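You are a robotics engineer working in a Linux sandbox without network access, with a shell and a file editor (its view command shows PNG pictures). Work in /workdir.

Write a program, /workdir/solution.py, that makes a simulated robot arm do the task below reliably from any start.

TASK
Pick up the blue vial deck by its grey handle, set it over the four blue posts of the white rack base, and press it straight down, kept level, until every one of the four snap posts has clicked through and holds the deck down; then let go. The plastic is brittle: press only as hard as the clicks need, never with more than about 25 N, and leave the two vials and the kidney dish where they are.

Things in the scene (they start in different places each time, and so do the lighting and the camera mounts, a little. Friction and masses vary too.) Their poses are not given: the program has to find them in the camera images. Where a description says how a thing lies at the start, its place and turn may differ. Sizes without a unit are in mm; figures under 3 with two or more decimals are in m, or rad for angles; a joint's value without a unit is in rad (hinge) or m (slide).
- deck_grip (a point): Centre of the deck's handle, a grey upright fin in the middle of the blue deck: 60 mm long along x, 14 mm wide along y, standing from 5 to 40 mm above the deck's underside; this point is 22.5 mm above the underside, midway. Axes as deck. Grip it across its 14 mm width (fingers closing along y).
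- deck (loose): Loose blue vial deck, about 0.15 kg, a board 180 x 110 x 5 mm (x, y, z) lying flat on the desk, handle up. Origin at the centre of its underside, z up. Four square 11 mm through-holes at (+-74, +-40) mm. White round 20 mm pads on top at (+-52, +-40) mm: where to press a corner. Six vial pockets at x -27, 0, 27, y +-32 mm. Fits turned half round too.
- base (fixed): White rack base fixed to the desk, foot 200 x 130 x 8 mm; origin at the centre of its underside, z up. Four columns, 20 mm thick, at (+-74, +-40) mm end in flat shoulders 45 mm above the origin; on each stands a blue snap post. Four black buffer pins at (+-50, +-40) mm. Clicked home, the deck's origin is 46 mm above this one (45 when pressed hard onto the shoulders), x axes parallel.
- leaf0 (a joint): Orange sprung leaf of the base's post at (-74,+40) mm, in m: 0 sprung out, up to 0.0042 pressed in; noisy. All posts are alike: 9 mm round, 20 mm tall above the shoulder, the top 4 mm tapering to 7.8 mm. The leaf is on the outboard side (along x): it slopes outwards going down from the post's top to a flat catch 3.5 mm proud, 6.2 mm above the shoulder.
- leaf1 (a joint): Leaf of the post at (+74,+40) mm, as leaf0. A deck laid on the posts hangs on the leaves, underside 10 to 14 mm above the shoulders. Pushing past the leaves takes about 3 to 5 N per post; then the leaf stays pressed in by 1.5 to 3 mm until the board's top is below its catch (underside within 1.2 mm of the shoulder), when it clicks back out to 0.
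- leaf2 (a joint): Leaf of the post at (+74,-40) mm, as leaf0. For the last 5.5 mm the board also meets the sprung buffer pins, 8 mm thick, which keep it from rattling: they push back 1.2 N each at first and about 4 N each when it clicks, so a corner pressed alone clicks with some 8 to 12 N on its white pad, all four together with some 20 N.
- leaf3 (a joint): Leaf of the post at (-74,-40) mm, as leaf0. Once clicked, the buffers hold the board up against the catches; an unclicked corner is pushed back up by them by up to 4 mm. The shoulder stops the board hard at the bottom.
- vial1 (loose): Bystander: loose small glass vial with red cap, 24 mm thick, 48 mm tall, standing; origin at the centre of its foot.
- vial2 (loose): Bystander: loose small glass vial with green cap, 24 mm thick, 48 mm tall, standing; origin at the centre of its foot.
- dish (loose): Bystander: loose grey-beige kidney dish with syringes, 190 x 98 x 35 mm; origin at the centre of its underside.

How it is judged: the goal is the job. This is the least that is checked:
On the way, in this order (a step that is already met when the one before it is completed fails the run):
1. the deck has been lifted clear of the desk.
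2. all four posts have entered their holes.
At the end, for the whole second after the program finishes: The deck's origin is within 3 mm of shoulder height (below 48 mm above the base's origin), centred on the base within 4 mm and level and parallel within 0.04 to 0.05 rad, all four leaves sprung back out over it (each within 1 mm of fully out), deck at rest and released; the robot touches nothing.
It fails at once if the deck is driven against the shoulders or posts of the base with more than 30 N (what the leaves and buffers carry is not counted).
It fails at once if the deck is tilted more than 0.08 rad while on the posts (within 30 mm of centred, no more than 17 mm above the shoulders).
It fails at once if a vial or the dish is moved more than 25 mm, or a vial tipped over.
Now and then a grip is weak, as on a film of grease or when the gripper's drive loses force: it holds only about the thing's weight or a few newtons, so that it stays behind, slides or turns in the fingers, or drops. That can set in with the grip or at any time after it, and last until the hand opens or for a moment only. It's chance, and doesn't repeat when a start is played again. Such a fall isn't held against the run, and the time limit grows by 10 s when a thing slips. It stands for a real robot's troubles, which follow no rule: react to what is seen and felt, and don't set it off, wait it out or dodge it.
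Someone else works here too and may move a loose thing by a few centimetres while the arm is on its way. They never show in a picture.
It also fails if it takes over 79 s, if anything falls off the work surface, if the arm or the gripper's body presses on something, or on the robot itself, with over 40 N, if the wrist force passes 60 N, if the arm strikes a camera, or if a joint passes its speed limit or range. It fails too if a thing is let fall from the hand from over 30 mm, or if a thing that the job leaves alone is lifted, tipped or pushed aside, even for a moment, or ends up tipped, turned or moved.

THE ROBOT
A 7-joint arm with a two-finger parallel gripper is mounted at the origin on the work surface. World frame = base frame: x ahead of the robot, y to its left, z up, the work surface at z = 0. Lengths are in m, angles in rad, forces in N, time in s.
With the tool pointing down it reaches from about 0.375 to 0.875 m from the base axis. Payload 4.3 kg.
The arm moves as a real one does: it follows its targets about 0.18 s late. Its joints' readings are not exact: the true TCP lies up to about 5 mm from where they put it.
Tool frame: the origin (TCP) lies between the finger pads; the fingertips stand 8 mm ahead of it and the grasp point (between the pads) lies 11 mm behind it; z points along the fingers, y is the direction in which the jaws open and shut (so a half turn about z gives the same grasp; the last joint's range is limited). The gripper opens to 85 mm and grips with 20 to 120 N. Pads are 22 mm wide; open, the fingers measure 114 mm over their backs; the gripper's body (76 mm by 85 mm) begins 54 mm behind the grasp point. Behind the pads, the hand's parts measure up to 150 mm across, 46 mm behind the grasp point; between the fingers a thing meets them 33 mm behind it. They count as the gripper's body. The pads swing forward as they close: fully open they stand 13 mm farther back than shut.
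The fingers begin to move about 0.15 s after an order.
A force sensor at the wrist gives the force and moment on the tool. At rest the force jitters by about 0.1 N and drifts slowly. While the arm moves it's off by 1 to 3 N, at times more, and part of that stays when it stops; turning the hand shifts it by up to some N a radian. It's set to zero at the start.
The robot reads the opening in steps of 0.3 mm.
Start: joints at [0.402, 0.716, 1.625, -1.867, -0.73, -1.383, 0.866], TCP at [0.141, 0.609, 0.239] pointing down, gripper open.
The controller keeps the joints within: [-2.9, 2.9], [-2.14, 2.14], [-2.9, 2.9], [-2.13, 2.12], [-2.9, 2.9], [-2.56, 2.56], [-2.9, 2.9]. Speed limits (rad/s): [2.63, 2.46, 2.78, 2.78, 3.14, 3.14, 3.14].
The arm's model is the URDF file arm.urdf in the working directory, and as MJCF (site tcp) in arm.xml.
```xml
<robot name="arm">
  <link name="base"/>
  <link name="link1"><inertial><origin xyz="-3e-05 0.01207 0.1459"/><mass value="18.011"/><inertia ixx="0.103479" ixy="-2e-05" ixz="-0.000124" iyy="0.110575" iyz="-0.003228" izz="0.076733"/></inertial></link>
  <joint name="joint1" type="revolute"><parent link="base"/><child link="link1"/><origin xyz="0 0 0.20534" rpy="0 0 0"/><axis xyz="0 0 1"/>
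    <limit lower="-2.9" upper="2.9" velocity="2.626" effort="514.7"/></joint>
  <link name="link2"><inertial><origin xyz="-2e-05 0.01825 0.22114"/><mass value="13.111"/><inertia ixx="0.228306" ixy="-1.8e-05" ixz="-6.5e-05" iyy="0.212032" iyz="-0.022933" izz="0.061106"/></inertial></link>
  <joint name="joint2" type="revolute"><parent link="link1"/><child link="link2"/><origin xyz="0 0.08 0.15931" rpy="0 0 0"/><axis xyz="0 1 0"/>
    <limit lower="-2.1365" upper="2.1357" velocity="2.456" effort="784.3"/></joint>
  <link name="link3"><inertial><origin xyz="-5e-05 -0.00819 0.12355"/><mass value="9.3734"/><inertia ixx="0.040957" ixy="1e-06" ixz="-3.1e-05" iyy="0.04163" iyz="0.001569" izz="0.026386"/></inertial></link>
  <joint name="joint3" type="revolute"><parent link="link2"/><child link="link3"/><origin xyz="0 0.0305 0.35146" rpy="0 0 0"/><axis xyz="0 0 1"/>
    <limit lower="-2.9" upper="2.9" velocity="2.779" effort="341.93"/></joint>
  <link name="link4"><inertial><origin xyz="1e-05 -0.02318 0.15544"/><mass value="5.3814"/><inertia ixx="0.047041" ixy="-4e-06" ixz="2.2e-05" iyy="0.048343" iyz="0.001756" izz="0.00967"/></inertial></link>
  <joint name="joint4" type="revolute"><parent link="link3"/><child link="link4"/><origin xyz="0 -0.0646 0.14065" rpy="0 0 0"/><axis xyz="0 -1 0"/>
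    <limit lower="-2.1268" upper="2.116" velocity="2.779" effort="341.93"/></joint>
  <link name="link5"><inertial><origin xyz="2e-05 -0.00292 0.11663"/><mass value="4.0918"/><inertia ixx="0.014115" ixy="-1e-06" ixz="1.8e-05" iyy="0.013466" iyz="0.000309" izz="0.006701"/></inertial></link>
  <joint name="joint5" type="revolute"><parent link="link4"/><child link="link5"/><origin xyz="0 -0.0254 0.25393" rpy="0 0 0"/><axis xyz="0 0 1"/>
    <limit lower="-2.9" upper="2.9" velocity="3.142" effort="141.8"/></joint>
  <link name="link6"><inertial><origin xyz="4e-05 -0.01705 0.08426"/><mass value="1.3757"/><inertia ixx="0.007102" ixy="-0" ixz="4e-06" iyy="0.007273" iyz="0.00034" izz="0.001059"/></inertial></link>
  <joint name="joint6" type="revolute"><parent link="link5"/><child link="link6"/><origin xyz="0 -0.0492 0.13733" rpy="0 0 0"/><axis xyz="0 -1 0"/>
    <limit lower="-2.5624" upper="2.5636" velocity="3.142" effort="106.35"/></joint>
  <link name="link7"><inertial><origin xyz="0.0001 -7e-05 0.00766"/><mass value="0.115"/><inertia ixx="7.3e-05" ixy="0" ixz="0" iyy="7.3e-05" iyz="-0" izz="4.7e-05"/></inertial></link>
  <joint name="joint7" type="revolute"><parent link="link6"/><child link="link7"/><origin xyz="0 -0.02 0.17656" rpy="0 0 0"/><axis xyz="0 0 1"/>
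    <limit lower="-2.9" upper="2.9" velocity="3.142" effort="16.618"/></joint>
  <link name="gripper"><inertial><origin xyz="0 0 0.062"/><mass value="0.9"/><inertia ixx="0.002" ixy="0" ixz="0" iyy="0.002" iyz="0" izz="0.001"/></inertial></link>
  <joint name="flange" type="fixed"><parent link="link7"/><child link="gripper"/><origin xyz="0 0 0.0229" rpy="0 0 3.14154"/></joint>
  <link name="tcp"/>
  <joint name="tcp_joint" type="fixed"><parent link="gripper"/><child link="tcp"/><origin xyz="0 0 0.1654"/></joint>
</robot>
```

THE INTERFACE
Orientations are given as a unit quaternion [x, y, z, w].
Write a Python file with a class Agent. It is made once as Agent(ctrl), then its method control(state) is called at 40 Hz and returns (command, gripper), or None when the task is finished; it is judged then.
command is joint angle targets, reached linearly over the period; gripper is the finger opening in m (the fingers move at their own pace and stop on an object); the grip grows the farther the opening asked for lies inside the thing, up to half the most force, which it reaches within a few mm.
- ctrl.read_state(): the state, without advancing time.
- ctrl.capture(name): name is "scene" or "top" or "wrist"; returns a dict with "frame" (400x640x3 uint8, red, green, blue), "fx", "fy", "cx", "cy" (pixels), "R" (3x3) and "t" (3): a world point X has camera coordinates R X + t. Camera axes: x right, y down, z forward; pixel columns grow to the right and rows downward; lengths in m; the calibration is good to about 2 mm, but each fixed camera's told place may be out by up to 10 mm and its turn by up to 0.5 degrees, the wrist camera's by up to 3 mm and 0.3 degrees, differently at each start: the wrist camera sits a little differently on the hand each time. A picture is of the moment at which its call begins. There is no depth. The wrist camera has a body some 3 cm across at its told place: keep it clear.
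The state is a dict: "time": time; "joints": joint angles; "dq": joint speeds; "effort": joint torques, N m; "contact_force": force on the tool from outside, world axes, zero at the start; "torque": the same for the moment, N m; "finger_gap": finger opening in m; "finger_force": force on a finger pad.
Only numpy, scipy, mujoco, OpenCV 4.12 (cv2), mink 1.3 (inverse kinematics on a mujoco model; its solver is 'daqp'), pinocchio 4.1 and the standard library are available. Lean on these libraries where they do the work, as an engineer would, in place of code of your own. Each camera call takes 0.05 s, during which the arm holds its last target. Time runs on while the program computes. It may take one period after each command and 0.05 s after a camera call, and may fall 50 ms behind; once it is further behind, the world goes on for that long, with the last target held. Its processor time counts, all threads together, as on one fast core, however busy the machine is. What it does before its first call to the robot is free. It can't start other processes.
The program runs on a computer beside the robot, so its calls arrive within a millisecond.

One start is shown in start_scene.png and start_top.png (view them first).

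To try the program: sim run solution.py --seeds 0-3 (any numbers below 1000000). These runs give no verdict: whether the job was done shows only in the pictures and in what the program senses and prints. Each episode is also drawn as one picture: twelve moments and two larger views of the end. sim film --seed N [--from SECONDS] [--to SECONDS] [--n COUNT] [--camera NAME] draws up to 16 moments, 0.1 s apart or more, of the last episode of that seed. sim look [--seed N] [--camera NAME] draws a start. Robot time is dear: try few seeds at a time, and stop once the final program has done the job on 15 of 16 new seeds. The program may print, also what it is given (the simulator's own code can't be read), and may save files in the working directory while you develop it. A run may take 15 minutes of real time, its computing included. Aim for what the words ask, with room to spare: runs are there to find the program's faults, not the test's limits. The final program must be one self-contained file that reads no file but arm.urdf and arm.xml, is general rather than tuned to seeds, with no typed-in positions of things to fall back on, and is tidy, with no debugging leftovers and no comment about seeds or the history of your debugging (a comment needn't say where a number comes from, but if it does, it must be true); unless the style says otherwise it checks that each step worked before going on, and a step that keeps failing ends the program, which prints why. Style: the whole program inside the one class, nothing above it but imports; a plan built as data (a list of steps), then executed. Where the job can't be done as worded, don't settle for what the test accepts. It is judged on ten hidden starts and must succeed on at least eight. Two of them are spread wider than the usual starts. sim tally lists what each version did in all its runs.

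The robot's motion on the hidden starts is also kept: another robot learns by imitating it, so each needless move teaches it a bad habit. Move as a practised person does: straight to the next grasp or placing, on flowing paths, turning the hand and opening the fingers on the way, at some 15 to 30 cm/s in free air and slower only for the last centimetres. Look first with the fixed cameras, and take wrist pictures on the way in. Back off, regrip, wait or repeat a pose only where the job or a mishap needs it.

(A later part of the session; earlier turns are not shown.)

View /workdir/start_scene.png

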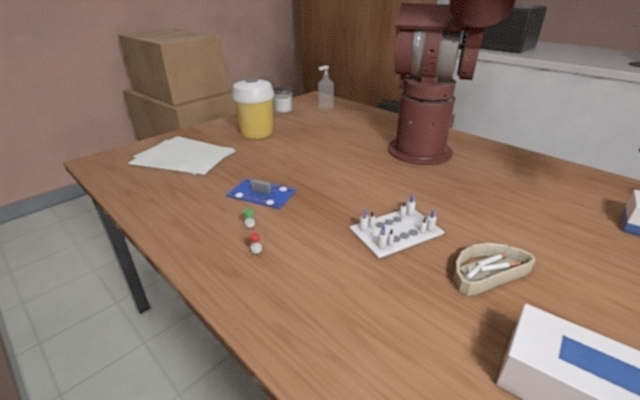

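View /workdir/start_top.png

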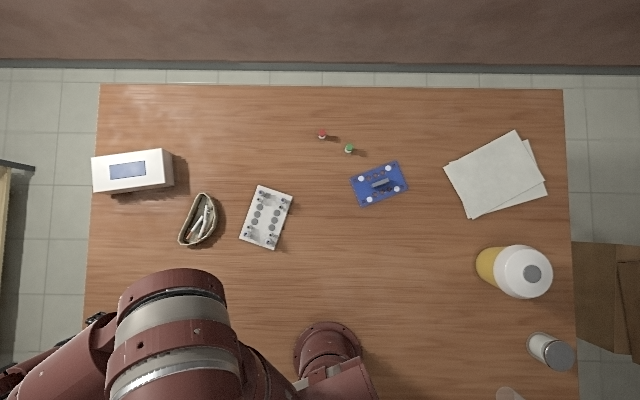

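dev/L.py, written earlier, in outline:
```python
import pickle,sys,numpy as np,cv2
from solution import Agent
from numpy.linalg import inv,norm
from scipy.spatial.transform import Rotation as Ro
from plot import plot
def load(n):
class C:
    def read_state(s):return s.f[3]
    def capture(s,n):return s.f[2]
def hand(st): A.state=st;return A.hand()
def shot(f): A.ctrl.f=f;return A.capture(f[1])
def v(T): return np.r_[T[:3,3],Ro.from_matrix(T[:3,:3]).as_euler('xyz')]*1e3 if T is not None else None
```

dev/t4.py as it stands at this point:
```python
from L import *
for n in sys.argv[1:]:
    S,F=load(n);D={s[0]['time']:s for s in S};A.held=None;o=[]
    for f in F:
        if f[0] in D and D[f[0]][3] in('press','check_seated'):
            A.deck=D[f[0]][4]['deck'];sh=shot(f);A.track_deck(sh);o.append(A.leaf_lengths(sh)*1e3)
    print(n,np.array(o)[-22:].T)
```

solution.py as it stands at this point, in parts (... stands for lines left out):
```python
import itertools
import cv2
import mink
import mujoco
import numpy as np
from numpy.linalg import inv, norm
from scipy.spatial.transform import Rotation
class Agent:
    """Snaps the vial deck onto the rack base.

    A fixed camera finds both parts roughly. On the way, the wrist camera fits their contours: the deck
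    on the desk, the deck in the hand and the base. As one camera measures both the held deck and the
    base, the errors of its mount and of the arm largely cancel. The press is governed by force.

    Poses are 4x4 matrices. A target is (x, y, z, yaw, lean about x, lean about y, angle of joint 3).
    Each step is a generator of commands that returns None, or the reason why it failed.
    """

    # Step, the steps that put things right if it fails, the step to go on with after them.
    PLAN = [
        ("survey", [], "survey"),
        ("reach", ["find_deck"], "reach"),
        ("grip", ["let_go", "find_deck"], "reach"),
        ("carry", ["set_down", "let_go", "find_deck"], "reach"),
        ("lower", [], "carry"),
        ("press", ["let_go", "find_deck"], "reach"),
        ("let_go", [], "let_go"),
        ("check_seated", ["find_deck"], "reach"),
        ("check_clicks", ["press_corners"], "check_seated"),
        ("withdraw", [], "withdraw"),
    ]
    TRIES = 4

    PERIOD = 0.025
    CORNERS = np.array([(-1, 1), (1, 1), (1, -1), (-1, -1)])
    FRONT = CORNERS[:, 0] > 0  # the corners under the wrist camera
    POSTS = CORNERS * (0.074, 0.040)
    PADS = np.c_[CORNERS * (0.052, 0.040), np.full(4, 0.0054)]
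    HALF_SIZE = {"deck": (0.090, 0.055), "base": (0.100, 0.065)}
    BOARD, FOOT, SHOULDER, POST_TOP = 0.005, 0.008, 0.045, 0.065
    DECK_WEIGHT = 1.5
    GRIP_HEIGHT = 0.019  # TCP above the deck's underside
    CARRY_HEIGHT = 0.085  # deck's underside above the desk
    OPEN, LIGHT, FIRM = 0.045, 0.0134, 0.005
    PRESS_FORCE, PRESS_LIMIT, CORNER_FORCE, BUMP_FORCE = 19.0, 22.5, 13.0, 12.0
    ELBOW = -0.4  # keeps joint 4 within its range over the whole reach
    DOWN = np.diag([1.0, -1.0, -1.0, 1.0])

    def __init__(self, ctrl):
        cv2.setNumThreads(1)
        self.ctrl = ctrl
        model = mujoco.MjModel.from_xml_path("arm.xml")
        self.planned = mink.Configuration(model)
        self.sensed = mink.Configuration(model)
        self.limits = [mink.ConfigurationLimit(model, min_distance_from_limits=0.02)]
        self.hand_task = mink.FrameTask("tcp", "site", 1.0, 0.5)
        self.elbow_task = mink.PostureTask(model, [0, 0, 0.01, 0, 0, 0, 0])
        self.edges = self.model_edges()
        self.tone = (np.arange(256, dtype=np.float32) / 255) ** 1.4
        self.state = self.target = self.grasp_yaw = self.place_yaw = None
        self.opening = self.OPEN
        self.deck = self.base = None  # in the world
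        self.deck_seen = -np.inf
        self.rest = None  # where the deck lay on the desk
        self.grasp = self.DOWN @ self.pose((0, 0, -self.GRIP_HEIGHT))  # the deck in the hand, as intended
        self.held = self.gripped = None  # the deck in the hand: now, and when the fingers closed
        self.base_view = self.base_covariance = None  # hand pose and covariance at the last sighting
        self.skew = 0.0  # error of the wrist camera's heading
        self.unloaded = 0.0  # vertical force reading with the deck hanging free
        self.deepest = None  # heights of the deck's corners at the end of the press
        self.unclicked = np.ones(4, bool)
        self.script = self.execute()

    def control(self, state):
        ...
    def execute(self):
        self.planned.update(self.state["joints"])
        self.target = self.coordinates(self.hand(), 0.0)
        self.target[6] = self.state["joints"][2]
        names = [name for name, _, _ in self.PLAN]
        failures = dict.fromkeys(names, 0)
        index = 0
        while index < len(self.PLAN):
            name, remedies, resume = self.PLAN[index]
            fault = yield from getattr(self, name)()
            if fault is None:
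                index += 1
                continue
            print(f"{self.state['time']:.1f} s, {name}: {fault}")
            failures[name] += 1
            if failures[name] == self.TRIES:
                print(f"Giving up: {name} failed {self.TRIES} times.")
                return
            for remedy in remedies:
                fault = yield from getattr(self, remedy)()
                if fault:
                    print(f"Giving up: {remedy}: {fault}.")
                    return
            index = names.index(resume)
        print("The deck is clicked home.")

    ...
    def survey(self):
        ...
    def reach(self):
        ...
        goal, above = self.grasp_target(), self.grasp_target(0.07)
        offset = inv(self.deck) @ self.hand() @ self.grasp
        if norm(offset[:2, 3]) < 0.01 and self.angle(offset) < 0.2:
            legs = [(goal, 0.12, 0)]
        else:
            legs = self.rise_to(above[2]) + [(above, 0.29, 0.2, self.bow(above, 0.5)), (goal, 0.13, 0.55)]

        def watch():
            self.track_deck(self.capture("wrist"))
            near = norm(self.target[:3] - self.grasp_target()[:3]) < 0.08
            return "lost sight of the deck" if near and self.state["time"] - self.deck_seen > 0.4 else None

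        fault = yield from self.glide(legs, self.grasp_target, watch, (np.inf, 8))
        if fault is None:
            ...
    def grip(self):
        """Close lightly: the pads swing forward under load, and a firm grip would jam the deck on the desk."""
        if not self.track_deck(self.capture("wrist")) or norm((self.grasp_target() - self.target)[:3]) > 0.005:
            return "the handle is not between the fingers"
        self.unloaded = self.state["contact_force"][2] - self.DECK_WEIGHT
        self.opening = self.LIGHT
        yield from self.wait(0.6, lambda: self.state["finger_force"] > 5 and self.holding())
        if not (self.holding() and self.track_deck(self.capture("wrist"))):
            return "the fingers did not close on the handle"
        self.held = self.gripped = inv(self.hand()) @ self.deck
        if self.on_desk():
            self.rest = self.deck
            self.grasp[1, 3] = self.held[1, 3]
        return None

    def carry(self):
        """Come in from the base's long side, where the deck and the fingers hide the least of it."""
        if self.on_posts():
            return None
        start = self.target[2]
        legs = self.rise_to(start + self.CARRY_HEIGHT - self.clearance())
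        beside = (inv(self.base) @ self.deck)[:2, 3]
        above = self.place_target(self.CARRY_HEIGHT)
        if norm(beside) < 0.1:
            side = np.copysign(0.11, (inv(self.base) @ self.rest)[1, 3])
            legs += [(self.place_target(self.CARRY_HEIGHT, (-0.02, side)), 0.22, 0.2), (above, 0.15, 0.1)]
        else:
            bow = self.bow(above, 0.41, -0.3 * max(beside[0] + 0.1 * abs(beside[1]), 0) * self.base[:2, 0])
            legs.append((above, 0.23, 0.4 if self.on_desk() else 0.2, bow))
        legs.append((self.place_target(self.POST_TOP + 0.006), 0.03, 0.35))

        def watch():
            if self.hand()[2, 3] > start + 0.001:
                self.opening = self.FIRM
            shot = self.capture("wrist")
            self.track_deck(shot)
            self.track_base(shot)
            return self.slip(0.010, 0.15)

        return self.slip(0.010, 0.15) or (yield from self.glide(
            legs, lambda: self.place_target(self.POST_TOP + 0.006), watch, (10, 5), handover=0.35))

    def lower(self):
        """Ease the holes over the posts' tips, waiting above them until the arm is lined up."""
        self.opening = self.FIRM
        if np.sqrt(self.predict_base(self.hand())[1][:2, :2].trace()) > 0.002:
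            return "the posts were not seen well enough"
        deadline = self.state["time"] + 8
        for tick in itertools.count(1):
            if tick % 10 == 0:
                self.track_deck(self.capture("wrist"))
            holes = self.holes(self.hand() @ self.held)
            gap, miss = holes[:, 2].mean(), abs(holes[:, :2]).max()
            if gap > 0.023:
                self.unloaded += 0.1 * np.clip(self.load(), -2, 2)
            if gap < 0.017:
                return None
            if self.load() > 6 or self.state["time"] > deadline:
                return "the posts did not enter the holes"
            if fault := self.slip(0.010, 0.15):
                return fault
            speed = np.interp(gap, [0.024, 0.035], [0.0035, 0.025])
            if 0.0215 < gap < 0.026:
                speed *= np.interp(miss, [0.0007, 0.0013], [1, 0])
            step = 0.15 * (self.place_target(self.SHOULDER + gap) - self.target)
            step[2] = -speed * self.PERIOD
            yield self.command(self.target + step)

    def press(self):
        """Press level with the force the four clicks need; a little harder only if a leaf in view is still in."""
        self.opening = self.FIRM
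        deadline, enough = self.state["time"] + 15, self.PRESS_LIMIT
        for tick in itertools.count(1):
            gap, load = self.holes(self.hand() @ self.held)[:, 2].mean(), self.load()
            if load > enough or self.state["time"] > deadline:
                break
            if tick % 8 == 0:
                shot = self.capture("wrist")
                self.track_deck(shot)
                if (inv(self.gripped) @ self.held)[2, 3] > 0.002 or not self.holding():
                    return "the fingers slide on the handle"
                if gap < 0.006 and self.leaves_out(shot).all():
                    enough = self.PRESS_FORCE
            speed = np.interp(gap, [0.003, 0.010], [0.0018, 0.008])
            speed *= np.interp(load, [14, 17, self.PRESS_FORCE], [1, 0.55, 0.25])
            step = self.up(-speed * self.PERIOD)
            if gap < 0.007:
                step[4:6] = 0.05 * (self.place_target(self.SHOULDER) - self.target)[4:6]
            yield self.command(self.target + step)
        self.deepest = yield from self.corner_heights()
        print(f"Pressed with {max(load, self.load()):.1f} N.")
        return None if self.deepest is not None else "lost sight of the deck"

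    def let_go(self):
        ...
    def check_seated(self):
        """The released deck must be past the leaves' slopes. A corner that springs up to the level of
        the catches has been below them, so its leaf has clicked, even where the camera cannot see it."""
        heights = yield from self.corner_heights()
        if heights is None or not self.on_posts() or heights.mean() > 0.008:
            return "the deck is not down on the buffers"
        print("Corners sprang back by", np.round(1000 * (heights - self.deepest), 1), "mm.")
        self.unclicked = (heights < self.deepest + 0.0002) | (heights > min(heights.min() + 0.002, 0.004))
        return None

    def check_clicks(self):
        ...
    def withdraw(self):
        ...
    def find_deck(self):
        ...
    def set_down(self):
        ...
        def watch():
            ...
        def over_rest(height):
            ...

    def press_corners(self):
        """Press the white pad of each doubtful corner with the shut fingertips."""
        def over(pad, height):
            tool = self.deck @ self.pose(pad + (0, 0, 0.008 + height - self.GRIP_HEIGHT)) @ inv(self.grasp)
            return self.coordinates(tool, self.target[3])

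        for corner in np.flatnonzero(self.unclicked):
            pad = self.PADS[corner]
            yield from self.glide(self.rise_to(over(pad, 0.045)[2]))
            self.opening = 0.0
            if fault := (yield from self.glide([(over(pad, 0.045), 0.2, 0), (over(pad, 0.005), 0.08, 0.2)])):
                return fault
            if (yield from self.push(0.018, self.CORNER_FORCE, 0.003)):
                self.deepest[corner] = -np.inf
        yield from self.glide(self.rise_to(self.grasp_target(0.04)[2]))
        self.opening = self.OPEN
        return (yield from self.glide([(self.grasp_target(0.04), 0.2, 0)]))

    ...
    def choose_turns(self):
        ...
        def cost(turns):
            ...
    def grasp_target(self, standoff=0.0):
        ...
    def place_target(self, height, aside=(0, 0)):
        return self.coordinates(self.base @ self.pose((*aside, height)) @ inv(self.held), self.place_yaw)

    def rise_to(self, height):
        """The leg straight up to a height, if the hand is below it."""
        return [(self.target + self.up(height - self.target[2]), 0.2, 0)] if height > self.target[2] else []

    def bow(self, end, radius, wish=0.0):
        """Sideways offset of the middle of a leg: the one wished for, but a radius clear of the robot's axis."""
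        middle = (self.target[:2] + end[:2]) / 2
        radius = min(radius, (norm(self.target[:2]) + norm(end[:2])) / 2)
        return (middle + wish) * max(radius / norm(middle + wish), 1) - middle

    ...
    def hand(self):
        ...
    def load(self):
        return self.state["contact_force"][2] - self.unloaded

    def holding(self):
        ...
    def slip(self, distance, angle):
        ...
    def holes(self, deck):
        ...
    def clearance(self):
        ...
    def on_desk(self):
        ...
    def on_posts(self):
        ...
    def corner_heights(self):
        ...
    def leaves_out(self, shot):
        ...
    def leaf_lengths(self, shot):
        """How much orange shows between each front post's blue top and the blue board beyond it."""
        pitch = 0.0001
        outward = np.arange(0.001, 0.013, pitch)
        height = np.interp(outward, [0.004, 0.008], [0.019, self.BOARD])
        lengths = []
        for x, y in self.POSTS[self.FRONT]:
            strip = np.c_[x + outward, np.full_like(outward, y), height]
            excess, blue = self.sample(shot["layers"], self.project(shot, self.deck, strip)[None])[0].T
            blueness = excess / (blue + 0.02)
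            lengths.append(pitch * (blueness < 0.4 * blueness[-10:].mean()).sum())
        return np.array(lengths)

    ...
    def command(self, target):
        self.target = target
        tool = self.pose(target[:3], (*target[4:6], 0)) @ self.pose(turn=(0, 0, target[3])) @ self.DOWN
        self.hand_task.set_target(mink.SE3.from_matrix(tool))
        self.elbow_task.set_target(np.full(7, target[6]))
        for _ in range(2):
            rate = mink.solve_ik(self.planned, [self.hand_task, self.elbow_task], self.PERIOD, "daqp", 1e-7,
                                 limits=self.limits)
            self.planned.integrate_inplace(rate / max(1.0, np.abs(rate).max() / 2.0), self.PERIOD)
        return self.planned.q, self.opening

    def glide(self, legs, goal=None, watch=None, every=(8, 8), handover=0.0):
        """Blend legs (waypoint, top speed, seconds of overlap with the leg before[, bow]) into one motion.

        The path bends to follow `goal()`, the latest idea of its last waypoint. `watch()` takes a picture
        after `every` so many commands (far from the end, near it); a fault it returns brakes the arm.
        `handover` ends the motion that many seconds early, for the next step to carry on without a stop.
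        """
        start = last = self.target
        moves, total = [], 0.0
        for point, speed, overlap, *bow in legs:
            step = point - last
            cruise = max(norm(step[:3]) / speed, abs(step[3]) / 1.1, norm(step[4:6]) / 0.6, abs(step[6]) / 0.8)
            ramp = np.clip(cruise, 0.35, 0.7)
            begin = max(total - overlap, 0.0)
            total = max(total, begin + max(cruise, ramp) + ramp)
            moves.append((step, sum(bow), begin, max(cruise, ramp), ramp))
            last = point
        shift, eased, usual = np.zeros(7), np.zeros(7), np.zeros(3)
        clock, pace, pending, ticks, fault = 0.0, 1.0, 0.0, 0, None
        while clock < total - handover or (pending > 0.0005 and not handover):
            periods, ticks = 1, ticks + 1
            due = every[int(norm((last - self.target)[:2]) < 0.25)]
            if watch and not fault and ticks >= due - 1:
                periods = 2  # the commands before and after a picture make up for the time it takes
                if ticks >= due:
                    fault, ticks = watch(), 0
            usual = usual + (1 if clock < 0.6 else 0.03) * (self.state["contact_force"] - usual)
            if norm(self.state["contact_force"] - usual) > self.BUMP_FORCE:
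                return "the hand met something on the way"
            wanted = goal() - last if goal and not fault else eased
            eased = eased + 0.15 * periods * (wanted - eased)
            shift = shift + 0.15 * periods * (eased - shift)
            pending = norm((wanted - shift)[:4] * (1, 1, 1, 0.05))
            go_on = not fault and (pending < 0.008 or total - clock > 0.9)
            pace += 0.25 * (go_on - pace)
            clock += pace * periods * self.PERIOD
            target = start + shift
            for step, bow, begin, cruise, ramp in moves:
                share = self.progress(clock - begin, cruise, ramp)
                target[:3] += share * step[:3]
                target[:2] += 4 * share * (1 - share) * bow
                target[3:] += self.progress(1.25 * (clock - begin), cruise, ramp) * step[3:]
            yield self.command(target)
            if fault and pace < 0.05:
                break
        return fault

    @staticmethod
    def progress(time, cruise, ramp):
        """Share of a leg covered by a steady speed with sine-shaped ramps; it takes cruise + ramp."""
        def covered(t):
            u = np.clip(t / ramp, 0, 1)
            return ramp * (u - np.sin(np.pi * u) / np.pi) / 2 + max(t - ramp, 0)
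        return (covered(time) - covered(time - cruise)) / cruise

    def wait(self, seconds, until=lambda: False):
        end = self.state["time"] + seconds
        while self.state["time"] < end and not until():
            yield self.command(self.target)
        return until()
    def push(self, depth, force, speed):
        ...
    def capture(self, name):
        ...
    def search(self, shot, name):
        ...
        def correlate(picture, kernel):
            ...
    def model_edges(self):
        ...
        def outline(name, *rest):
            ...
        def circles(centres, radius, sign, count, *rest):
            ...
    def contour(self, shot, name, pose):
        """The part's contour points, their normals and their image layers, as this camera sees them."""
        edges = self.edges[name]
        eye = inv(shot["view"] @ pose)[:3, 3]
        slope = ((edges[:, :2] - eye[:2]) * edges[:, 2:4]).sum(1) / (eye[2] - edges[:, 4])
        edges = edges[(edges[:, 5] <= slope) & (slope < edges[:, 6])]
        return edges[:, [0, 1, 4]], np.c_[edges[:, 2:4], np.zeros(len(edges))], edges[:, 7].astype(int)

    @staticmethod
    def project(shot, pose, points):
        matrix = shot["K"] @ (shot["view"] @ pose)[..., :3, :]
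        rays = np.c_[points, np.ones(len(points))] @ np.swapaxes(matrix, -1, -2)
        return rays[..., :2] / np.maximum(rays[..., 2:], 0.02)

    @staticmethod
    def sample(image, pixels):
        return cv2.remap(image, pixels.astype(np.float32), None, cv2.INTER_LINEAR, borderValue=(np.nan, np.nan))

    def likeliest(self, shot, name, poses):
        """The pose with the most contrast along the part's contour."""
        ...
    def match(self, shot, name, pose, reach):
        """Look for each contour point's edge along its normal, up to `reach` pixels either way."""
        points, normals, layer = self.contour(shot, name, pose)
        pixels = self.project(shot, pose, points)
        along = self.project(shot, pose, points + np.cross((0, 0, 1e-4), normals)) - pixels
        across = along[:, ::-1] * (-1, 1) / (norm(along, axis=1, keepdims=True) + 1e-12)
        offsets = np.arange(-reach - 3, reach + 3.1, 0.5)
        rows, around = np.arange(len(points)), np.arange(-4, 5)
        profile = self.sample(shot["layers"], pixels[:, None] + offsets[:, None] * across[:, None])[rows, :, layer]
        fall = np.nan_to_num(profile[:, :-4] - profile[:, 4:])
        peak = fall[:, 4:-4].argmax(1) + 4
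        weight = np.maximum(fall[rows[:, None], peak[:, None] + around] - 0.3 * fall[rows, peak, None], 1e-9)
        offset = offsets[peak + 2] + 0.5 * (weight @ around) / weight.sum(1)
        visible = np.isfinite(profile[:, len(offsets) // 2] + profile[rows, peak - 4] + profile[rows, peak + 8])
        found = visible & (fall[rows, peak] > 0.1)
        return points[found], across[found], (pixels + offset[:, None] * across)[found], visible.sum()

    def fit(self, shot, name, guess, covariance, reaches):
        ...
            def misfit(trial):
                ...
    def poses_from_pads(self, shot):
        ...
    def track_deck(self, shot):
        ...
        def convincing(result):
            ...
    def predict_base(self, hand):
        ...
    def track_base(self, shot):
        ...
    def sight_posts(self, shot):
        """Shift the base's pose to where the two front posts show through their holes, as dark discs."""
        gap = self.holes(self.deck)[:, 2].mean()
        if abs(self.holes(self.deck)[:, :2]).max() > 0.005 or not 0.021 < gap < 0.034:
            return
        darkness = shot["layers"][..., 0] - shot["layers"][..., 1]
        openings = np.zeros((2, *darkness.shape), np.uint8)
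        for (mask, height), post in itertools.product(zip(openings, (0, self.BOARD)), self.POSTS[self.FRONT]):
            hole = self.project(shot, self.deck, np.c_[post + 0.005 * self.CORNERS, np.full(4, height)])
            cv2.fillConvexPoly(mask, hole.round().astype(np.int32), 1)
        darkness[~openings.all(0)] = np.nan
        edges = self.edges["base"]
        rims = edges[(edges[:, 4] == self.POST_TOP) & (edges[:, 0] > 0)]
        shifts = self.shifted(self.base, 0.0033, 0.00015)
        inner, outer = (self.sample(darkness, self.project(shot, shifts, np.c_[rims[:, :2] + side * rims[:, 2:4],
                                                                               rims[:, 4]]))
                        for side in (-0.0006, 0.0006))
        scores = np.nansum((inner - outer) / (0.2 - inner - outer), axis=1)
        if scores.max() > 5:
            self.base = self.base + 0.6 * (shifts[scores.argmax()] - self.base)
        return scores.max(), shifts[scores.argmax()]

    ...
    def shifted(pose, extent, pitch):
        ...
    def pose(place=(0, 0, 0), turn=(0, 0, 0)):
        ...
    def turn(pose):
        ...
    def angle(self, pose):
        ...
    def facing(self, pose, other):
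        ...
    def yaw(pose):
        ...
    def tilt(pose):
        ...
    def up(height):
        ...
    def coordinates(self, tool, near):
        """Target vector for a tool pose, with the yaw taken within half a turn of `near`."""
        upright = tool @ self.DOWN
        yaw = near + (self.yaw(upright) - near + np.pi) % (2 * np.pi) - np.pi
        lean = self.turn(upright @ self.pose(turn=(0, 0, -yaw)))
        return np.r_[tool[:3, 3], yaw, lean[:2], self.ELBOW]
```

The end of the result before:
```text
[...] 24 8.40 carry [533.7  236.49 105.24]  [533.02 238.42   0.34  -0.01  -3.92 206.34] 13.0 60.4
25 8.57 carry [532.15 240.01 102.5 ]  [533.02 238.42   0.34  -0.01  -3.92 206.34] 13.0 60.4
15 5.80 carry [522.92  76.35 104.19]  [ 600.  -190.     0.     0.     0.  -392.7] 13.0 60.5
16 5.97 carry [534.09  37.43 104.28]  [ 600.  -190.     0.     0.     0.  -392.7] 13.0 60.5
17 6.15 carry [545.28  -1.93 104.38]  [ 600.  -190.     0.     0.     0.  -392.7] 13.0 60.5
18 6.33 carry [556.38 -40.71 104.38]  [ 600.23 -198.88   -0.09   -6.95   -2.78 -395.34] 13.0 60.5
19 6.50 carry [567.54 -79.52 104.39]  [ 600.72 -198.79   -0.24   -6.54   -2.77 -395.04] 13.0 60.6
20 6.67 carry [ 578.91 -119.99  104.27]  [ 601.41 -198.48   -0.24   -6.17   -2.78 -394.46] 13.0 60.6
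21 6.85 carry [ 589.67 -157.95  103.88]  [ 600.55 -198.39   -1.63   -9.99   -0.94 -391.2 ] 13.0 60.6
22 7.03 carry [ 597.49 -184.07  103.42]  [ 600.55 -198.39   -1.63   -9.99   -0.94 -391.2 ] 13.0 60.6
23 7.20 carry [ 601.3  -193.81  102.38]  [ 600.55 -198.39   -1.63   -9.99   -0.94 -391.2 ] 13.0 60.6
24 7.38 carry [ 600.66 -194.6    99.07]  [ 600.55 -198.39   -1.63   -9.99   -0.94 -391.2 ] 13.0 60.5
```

```bash
cd /workdir; cat > dev/t8.py <<'E'
from L import *
S,F=load(11);D={s[0]['time']:s for s in S};o=[]
for i in(20,21):
    e=D[F[i][0]][4];A.deck=e['deck'];A.base=e['base'];A.base_view=None;sh=shot(F[i]);A.track_base(sh)
    p,a,s,_=A.match(sh,'base',e['base'],2);r=((A.project(sh,e['base'],p)-s)*a).sum(1)
    im=sh['frame'][...,::-1].copy();im[np.isnan(sh['layers'][...,0])]//=2;im=cv2.resize(im,None,fx=4,fy=4,interpolation=cv2.INTER_CUBIC)
    for q,n,x in zip(s,a,r): q=q*4+1.5;cv2.circle(im,q.round().astype(int),2,(0,255,0),-1);cv2.line(im,q.round().astype(int),(q+n*x*20).round().astype(int),(0,0,255))
    o.append(im[:1300,1550:2500])
cv2.imwrite('b.png',np.hstack(o))
E
python3 dev/t8.py
```

View /workdir/b.png

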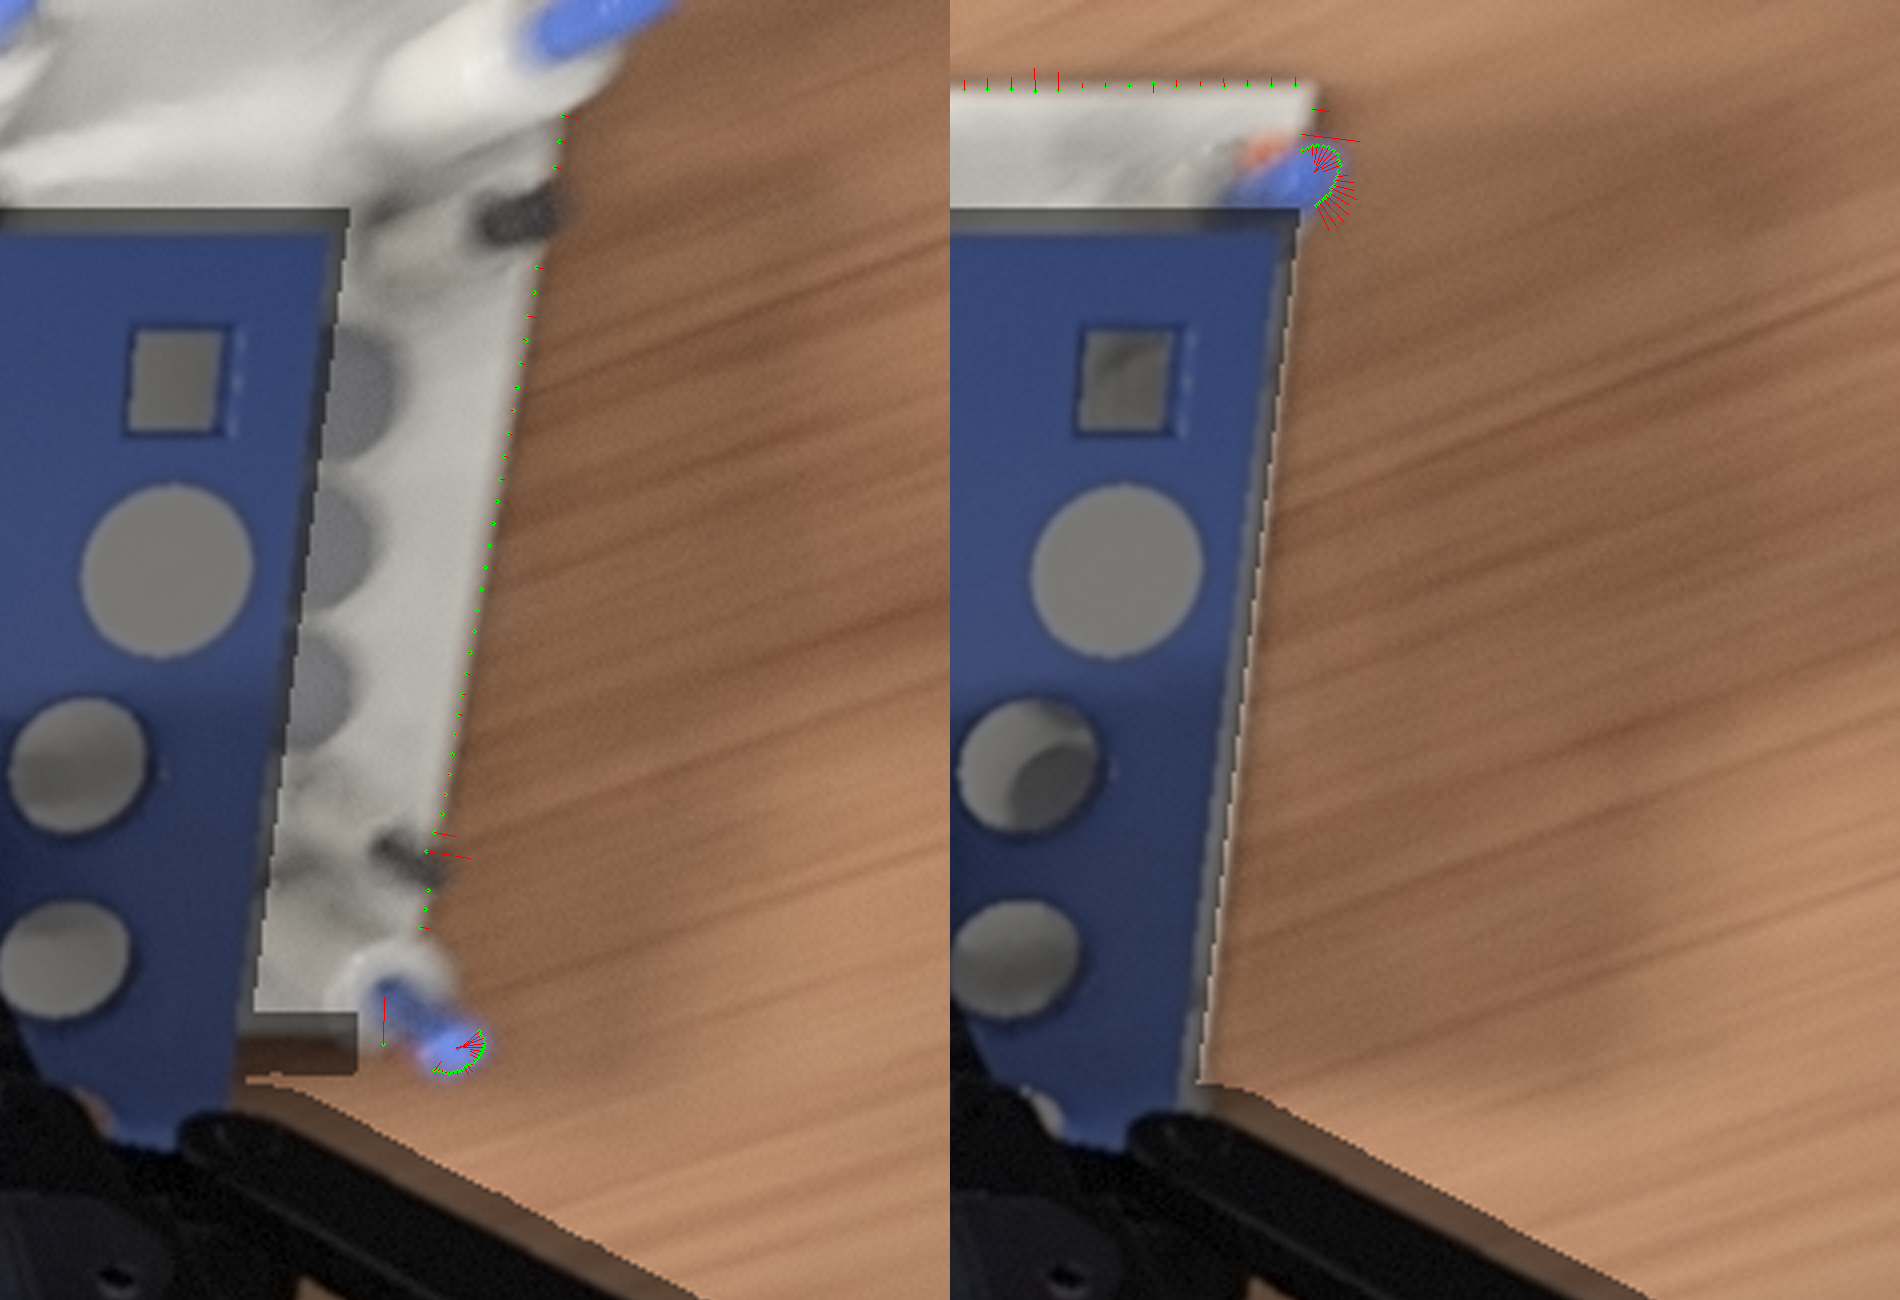

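```bash
cd /workdir; python3 - <<'E'
exec(open('dev/ed.py').read())
between('        offsets = np.arange(-reach','        return points[found]','''        span = self.EDGE_SPAN[name]
        offsets = 0.5 * np.arange(-2 * reach - 1.5 * span, 2 * reach + 1.5 * span + 1)
        rows, around = np.arange(len(points)), np.arange(-span, span + 1)
        profile = self.sample(shot["layers"], pixels[:, None] + offsets[:, None] * across[:, None])[rows, :, layer]
        fall = np.nan_to_num(profile[:, :-span] - profile[:, span:])
        peak = fall[:, span:-span].argmax(1) + span
        weight = np.maximum(fall[rows[:, None], peak[:, None] + around] - 0.3 * fall[rows, peak, None], 1e-9)
        offset = offsets[peak + span // 2] + 0.5 * (weight @ around) / weight.sum(1)
        visible = np.isfinite(profile[:, len(offsets) // 2] + profile[rows, peak - 4] + profile[rows, peak + span + 4])
        found = visible & (fall[rows, peak] > 0.1)
''')
rep('''    DOWN = np''','''    EDGE_SPAN = {"deck": 4, "base": 8}  # half pixels; the base is seen in passing, so blurred
    DOWN = np''')
save()
E
cat > dev/t9.py <<'E'
from L import *
for n in (2,7,8,9,10,11,12):
  S,F=load(n);D={s[0]['time']:s for s in S}
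  rel=[D[f[0]][4]['deck'] for f in F if f[0] in D and D[f[0]][3]=='check_seated'][:2]
  for span in(4,8,12):
    A.EDGE_SPAN['base']=span;A.base=[s for s in S if s[3]=='reach'][0][4]['base'];A.base_view=None;A.skew=0;o=[]
    for f in F:
        if f[0] in D and D[f[0]][3] in('carry','lower'):
            A.deck=D[f[0]][4]['deck']
            if D[f[0]][3]=='carry':A.track_base(shot(f))
            b=A.base;sh=shot(f);r=A.sight_posts(sh);A.base=b
            if r:o.append(v(inv(A.predict_base(sh['hand'])[0])@r[1])[:2])
    print(n,span,np.median(o,0),v(A.base)[2:],np.mean([v(inv(A.base)@d)[2:] for d in rel],0) if rel else '')
E
python3 dev/t9.py
```

```text
2 4 [0.19 1.26] [  -1.35    2.41    2.25 -341.74] 
2 8 [0.41 1.17] [  -1.33    1.72    2.02 -340.93] 
2 12 [0.43 1.17] [  -1.32    2.08    2.05 -340.84] 
7 4 [0.53 0.15] [   1.51   -1.86    4.45 -230.41] [45.74 -1.92  3.22  1.01]
7 8 [0.18 1.46] [   3.26   -2.27   11.24 -226.89] [43.99 -1.48 -3.56 -2.53]
7 12 [0.33 1.37] [   2.46   -0.77    7.08 -228.71] [44.79 -3.01  0.59 -0.69]
8 4 [0.51 0.31] [  0.04   3.45   0.48 211.96] [47.24 -6.67  3.27  2.49]
8 8 [0.41 0.09] [  0.78   3.23   2.   210.89] [46.5  -6.46  1.74  3.56]
8 12 [0.46 0.09] [  0.9    3.99   2.59 210.7 ] [46.38 -7.22  1.16  3.75]
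9 4 [ 0.09 -0.6 ] [  0.34  -0.01  -3.92 206.34] [46.95 -1.2   4.61  2.87]
9 8 [ 0.24 -0.62] [  0.32   0.34  -4.19 206.04] [46.97 -1.54  4.87  3.17]
9 12 [ 0.22 -0.74] [  0.39  -0.1   -3.92 205.5 ] [46.9  -1.11  4.6   3.71]
10 4 [ 0.26 -0.1 ] [  -2.72    6.86    2.34 -291.74] [47.65 -3.39 -0.43  0.59]
10 8 [ 0.31 -0.1 ] [  -2.78    7.56    2.76 -292.03] [47.71 -4.09 -0.85  0.89]
10 12 [0.28 0.05] [  -2.84    8.09    3.21 -292.07] [47.76 -4.62 -1.3   0.93]
11 4 [-0.63  1.91] [  -1.63   -9.99   -0.94 -391.2 ] [47.54  2.11 -7.93  0.85]
11 8 [-0.52  1.68] [  -1.49   -5.56    1.39 -391.63] [ 47.4   -2.33 -10.25   1.3 ]
11 12 [-0.5   1.84] [  -1.44   -4.3     1.79 -391.22] [ 47.34  -3.59 -10.65   0.9 ]
12 4 [ 0.05 -0.05] [   1.61   -0.01    0.59 -272.93] [46.78 -5.13  3.13  1.09]
12 8 [ 0.09 -0.19] [   1.58    0.42   -0.04 -272.95] [46.82 -5.56  3.76  1.11]
12 12 [-0.06 -0.21] [   1.61    0.16   -0.32 -273.13] [46.79 -5.3   4.03  1.28]
```

```bash
cd /workdir; python3 - <<'E'
exec(open('dev/ed.py').read())
between('        span = self.EDGE_SPAN','        return points[found]','''        offsets = np.arange(-reach - 3, reach + 3.1, 0.5)
        rows, around = np.arange(len(points)), np.arange(-4, 5)
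        profile = self.sample(shot["layers"], pixels[:, None] + offsets[:, None] * across[:, None])[rows, :, layer]
        fall = np.nan_to_num(profile[:, :-4] - profile[:, 4:])
        peak = fall[:, 4:-4].argmax(1) + 4
        weight = np.maximum(fall[rows[:, None], peak[:, None] + around] - 0.3 * fall[rows, peak, None], 1e-9)
        offset = offsets[peak + 2] + 0.5 * (weight @ around) / weight.sum(1)
        visible = np.isfinite(profile[:, len(offsets) // 2] + profile[rows, peak - 4] + profile[rows, peak + 8])
        found = visible & (fall[rows, peak] > 0.1)
''')
between('    EDGE_SPAN','    DOWN = np','')
rep("        return scores.max(), shifts[scores.argmax()]\n","")
rep("if scores.max() > 5:","if scores.max() > 8:")
rep("self.base + 0.6 *","self.base + 0.5 *")
# elbow coupled to height
rep("    ELBOW = -0.4  # keeps joint 4 within its range over the whole reach\n","")
rep("lean about y, angle of joint 3)","lean about y, joint 3's offset from `elbow`)")
rep("lean[:2], self.ELBOW]","lean[:2], 0.0]")
rep('self.target[6] = self.state["joints"][2]','self.target[6] = self.state["joints"][2] - self.elbow(self.target[2])')
rep("np.full(7, target[6])","np.full(7, self.elbow(target[2]) + target[6])")
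rep('''    def glide(''','''    @staticmethod
    def elbow(height):
        """Joint 3's angle. It leaves joint 4 room over the whole reach, and it changes with the hand's
        height so that every joint keeps turning in a slow descent: one that stops sticks."""
        return np.interp(height, [0.02, 0.11], [-0.55, -0.33])

    def glide(''')
between('''        above = self.place_target(self.CARRY_HEIGHT)
''','''        def watch():
            if self.hand()[2, 3] > start''','''        side = np.sign((inv(self.base) @ self.rest)[1, 3] if norm(beside) < 0.1 else beside[1])
        if norm(beside) < 0.1:
            legs.append((self.place_target(self.CARRY_HEIGHT, (-0.02, 0.11 * side)), 0.22, 0.2))
            legs.append((self.place_target(self.CARRY_HEIGHT), 0.12, 0.1))
        else:
            arrival = np.array([min(beside[0], -0.1 * abs(beside[1])), side * max(abs(beside[1]), 0.1)])
            near = self.place_target(self.CARRY_HEIGHT, 0.085 * arrival / norm(arrival))
            legs.append((near, 0.27, 0.4 if self.on_desk() else 0.2, self.bow(near, 0.42)))
            legs.append((self.place_target(self.CARRY_HEIGHT), 0.12, 0.75))
        legs.append((self.place_target(self.POST_TOP + 0.006), 0.025, 0.45))

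''')
rep("def bow(self, end, radius, wish=0.0):","def bow(self, end, radius):")
rep("Sideways offset of the middle of a leg: the one wished for, but a radius clear of the robot's axis.","Sideways offset that keeps the middle of a leg a radius clear of the robot's axis.")
rep("(middle + wish) * max(radius / norm(middle + wish), 1) - middle","middle * max(radius / norm(middle) - 1, 0)")
rep('''            self.track_base(shot)
''','''            self.sight_posts(shot)
            self.track_base(shot)
''')
rep('''            if tick % 10 == 0:
                self.track_deck(self.capture("wrist"))
            holes = self.holes(self.hand() @ self.held)
            gap, miss = holes[:, 2].mean(), abs(holes[:, :2]).max()
            if gap > 0.023:
                self.unloaded += 0.1 * np.clip(self.load(), -2, 2)
''','''            holes = self.holes(self.hand() @ self.held)
            gap, miss = holes[:, 2].mean(), abs(holes[:, :2]).max()
            if tick % 7 == 0 and gap > 0.021:
                shot = self.capture("wrist")
                self.track_deck(shot)
                self.sight_posts(shot)
            if gap > 0.023:
                self.unloaded += 0.1 * np.clip(self.load(), -2, 2)
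''')
rep("if tick % 7 == 0 and gap > 0.021:","if tick % (7 if gap > 0.021 else 14) == 0:")
rep("if self.load() > 6 or","if self.load()[2] > 6 or")
rep('''self.unloaded = self.state["contact_force"][2] - self.DECK_WEIGHT''','''self.unloaded = self.state["contact_force"] - (0, 0, self.DECK_WEIGHT)''')
rep('''return self.state["contact_force"][2] - self.unloaded''','''return self.state["contact_force"] - self.unloaded''')
rep("self.unloaded = 0.0  # vertical force reading","self.unloaded = None  # force reading")
rep("[:, 2].mean(), self.load()\n","[:, 2].mean(), self.load()[2]\n")
rep("max(load, self.load())","max(load, self.load()[2])")
rep('''            step = self.up(-speed * self.PERIOD)
            if gap < 0.007:
                step[4:6] = 0.05 * (self.place_target(self.SHOULDER) - self.target)[4:6]
''','''            side_load = self.load() @ self.base[:3, 1]
            centred[:3] += 0.0002 * (side_load - np.clip(side_load, -4, 4)) * self.PERIOD * self.base[:3, 1]
            step = 0.1 * (centred - self.target)
            step[2] = -speed * self.PERIOD
''')
rep('''15, self.PRESS_LIMIT
''','''15, self.PRESS_LIMIT
        centred = self.place_target(self.SHOULDER + 0.01)
''')
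rep('''        print("Corners sprang''','''        slid = self.holes(self.deck)[:, 0].mean()
        if abs(slid) > 0.0009 and np.sign(slid) * (heights[self.FRONT].mean() - heights[~self.FRONT].mean()) > 0.0006:
            return "one end of the deck rides on the tips of its leaves"
        print("Corners sprang''')
rep('''        for corner in np.flatnonzero''','''        if np.isinf(self.deepest[self.unclicked]).all():
            return "those corners have been pressed to the stop already"
        for corner in np.flatnonzero''')
rep("blueness < 0.4 * blueness","blueness < self.TH * blueness");rep("    TRIES = 4\n","    TRIES = 4\n    TH = 0.4\n")
save()
E
for t in 0.55 0.7; do sed -i "s/    TH = .*/    TH = $t/" solution.py; python3 dev/t4.py 2 7 8 9 10 11 12; done
```

```text
2 [[0.  0.  0.  0.  0.  1.  1.4 1.5 1.7 1.7 4.7 4.6 4.6 4.6 4.7 4.7 4.8 4.7 4.9 4.8 4.9 4.9]
 [0.  0.  0.  0.  0.  0.  0.  0.  0.  0.  4.4 4.3 4.4 4.4 4.4 4.4 4.5 4.5 4.5 4.6 4.6 4.6]]
7 [[3.3 3.  2.  1.5 1.  0.  0.  0.  0.  0.  0.  0.  0.  0.  0.  3.8 3.7 3.6 3.7 3.8 3.8 3.9]
 [0.  0.  0.  0.  0.  0.  0.  0.  0.  0.  0.  0.  0.  0.  0.  3.8 3.9 3.9 4.  4.1 4.  4.1]]
8 [[1.3 1.6 1.9 2.  1.7 0.7 0.  0.  0.  0.  0.  2.3 2.3 2.5 2.7 5.2 5.2 5.6 5.5]
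 [0.  0.  0.  0.  0.  0.  0.  0.  0.  0.  0.  0.9 5.1 5.1 5.  4.9 5.  5.4 5.5]]
9 [[3.7 3.3 1.7 0.7 0.  0.  0.  0.  2.4 2.6 2.8 3.  3.1 3.8 6.1 6.1 6.1 6.2 6.2 6.1 6.3 6.2]
 [0.  0.  0.  0.  0.  0.  0.2 1.  2.5 2.7 2.8 2.9 3.1 3.6 5.5 5.5 5.5 5.5 5.6 5.6 5.6 5.5]]
10 [[3.  2.4 2.1 1.8 1.6 0.6 0.  0.  0.  0.  1.5 2.3 4.6 4.7 4.8 4.8 5.  4.8 4.8 4.8 4.8 4.7]
 [0.  0.  0.  0.  0.  0.  0.  0.  0.  0.  0.7 1.7 4.6 4.6 4.6 4.6 4.8 4.8 4.7 4.7 4.6 4.4]]
11 [[0.1 0.  0.5 0.9 1.2 1.7 1.8 2.  2.6 2.6 2.6 2.7 2.7 2.8 3.3 3.2 3.5 3.5 3.6 3.3 3.6 3.3]
 [0.  0.  0.  0.  0.  0.  0.  0.  0.  0.  0.  0.  0.  0.  0.  0.  0.  0.  0.3 0.  0.  0. ]]
12 [[3.4 3.3 3.2 2.8 2.6 1.1 2.2 2.8 2.5 3.8 3.8 4.  4.  4.7 4.9 5.4 5.6 5.5 5.6 5.6 5.7 5.7]
 [0.  0.  0.  0.  0.  0.  0.  0.  0.  2.1 2.4 2.7 3.3 4.2 4.5 5.2 5.1 5.1 5.2 5.3 5.2 5.1]]
2 [[0.  0.  0.  0.  0.  2.3 2.4 2.5 2.6 2.6 5.3 5.2 5.2 5.2 5.3 5.3 5.3 5.3 5.4 5.4 5.3 5.5]
 [0.  0.  0.  0.  0.  0.  0.  0.  0.7 1.4 5.1 5.1 5.1 5.  5.2 5.1 5.2 5.2 5.3 5.3 5.3 5.2]]
7 [[3.5 3.5 2.8 2.2 1.8 0.  0.  0.  0.  0.  0.  0.  0.  0.  0.  4.4 4.3 4.4 4.5 4.6 4.7 4.7]
 [0.  0.  0.  0.  0.  0.  0.  0.  0.  0.  0.  0.  0.  0.  0.  4.4 4.5 4.6 4.8 4.8 4.7 4.9]]
8 [[1.9 2.1 2.5 2.6 2.3 1.4 0.6 0.  0.  1.1 1.7 3.1 3.2 3.2 3.4 5.8 5.7 6.1 6. ]
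 [0.  0.  0.  0.  0.  0.  0.  0.  0.  0.  1.1 1.8 5.7 5.6 5.6 5.5 5.5 6.1 6.1]]
9 [[3.9 3.7 3.1 1.8 0.5 1.2 1.1 1.5 4.3 4.  4.1 4.4 4.3 4.7 6.6 6.6 6.6 6.6 6.7 6.7 6.7 6.7]
 [0.  0.  0.  0.  0.  0.5 1.4 1.7 3.  3.3 3.4 3.5 3.7 4.  5.9 5.9 6.  6.  6.  6.  6.  6. ]]
10 [[3.6 3.  2.7 2.4 2.2 1.4 0.  0.  0.  1.9 2.7 3.3 5.3 5.3 5.4 5.4 5.4 5.4 5.4 5.4 5.3 5.3]
 [0.  0.  0.  0.  0.  0.  0.  0.  0.  1.3 1.7 2.6 5.2 5.3 5.2 5.1 5.3 5.3 5.3 5.2 5.2 5.1]]
11 [[1.5 1.4 1.6 1.7 2.1 2.5 2.7 2.8 3.3 3.4 3.4 3.5 3.5 3.5 4.  4.  4.3 4.4 4.4 4.2 4.4 4.1]
 [0.  0.  0.  0.  0.  0.  0.  0.  0.  0.  0.  0.  0.  0.  0.  0.  1.7 0.  3.5 1.5 3.7 0. ]]
12 [[3.5 3.6 3.8 3.4 3.6 2.9 3.3 3.5 3.3 4.4 4.4 4.7 4.6 5.3 5.5 6.1 6.1 6.1 6.1 6.  6.3 6.2]
 [0.  0.  0.  0.  0.  0.  0.  0.8 1.1 2.7 2.9 3.5 4.  4.8 4.9 5.7 5.7 5.7 5.8 5.8 5.7 5.8]]
```

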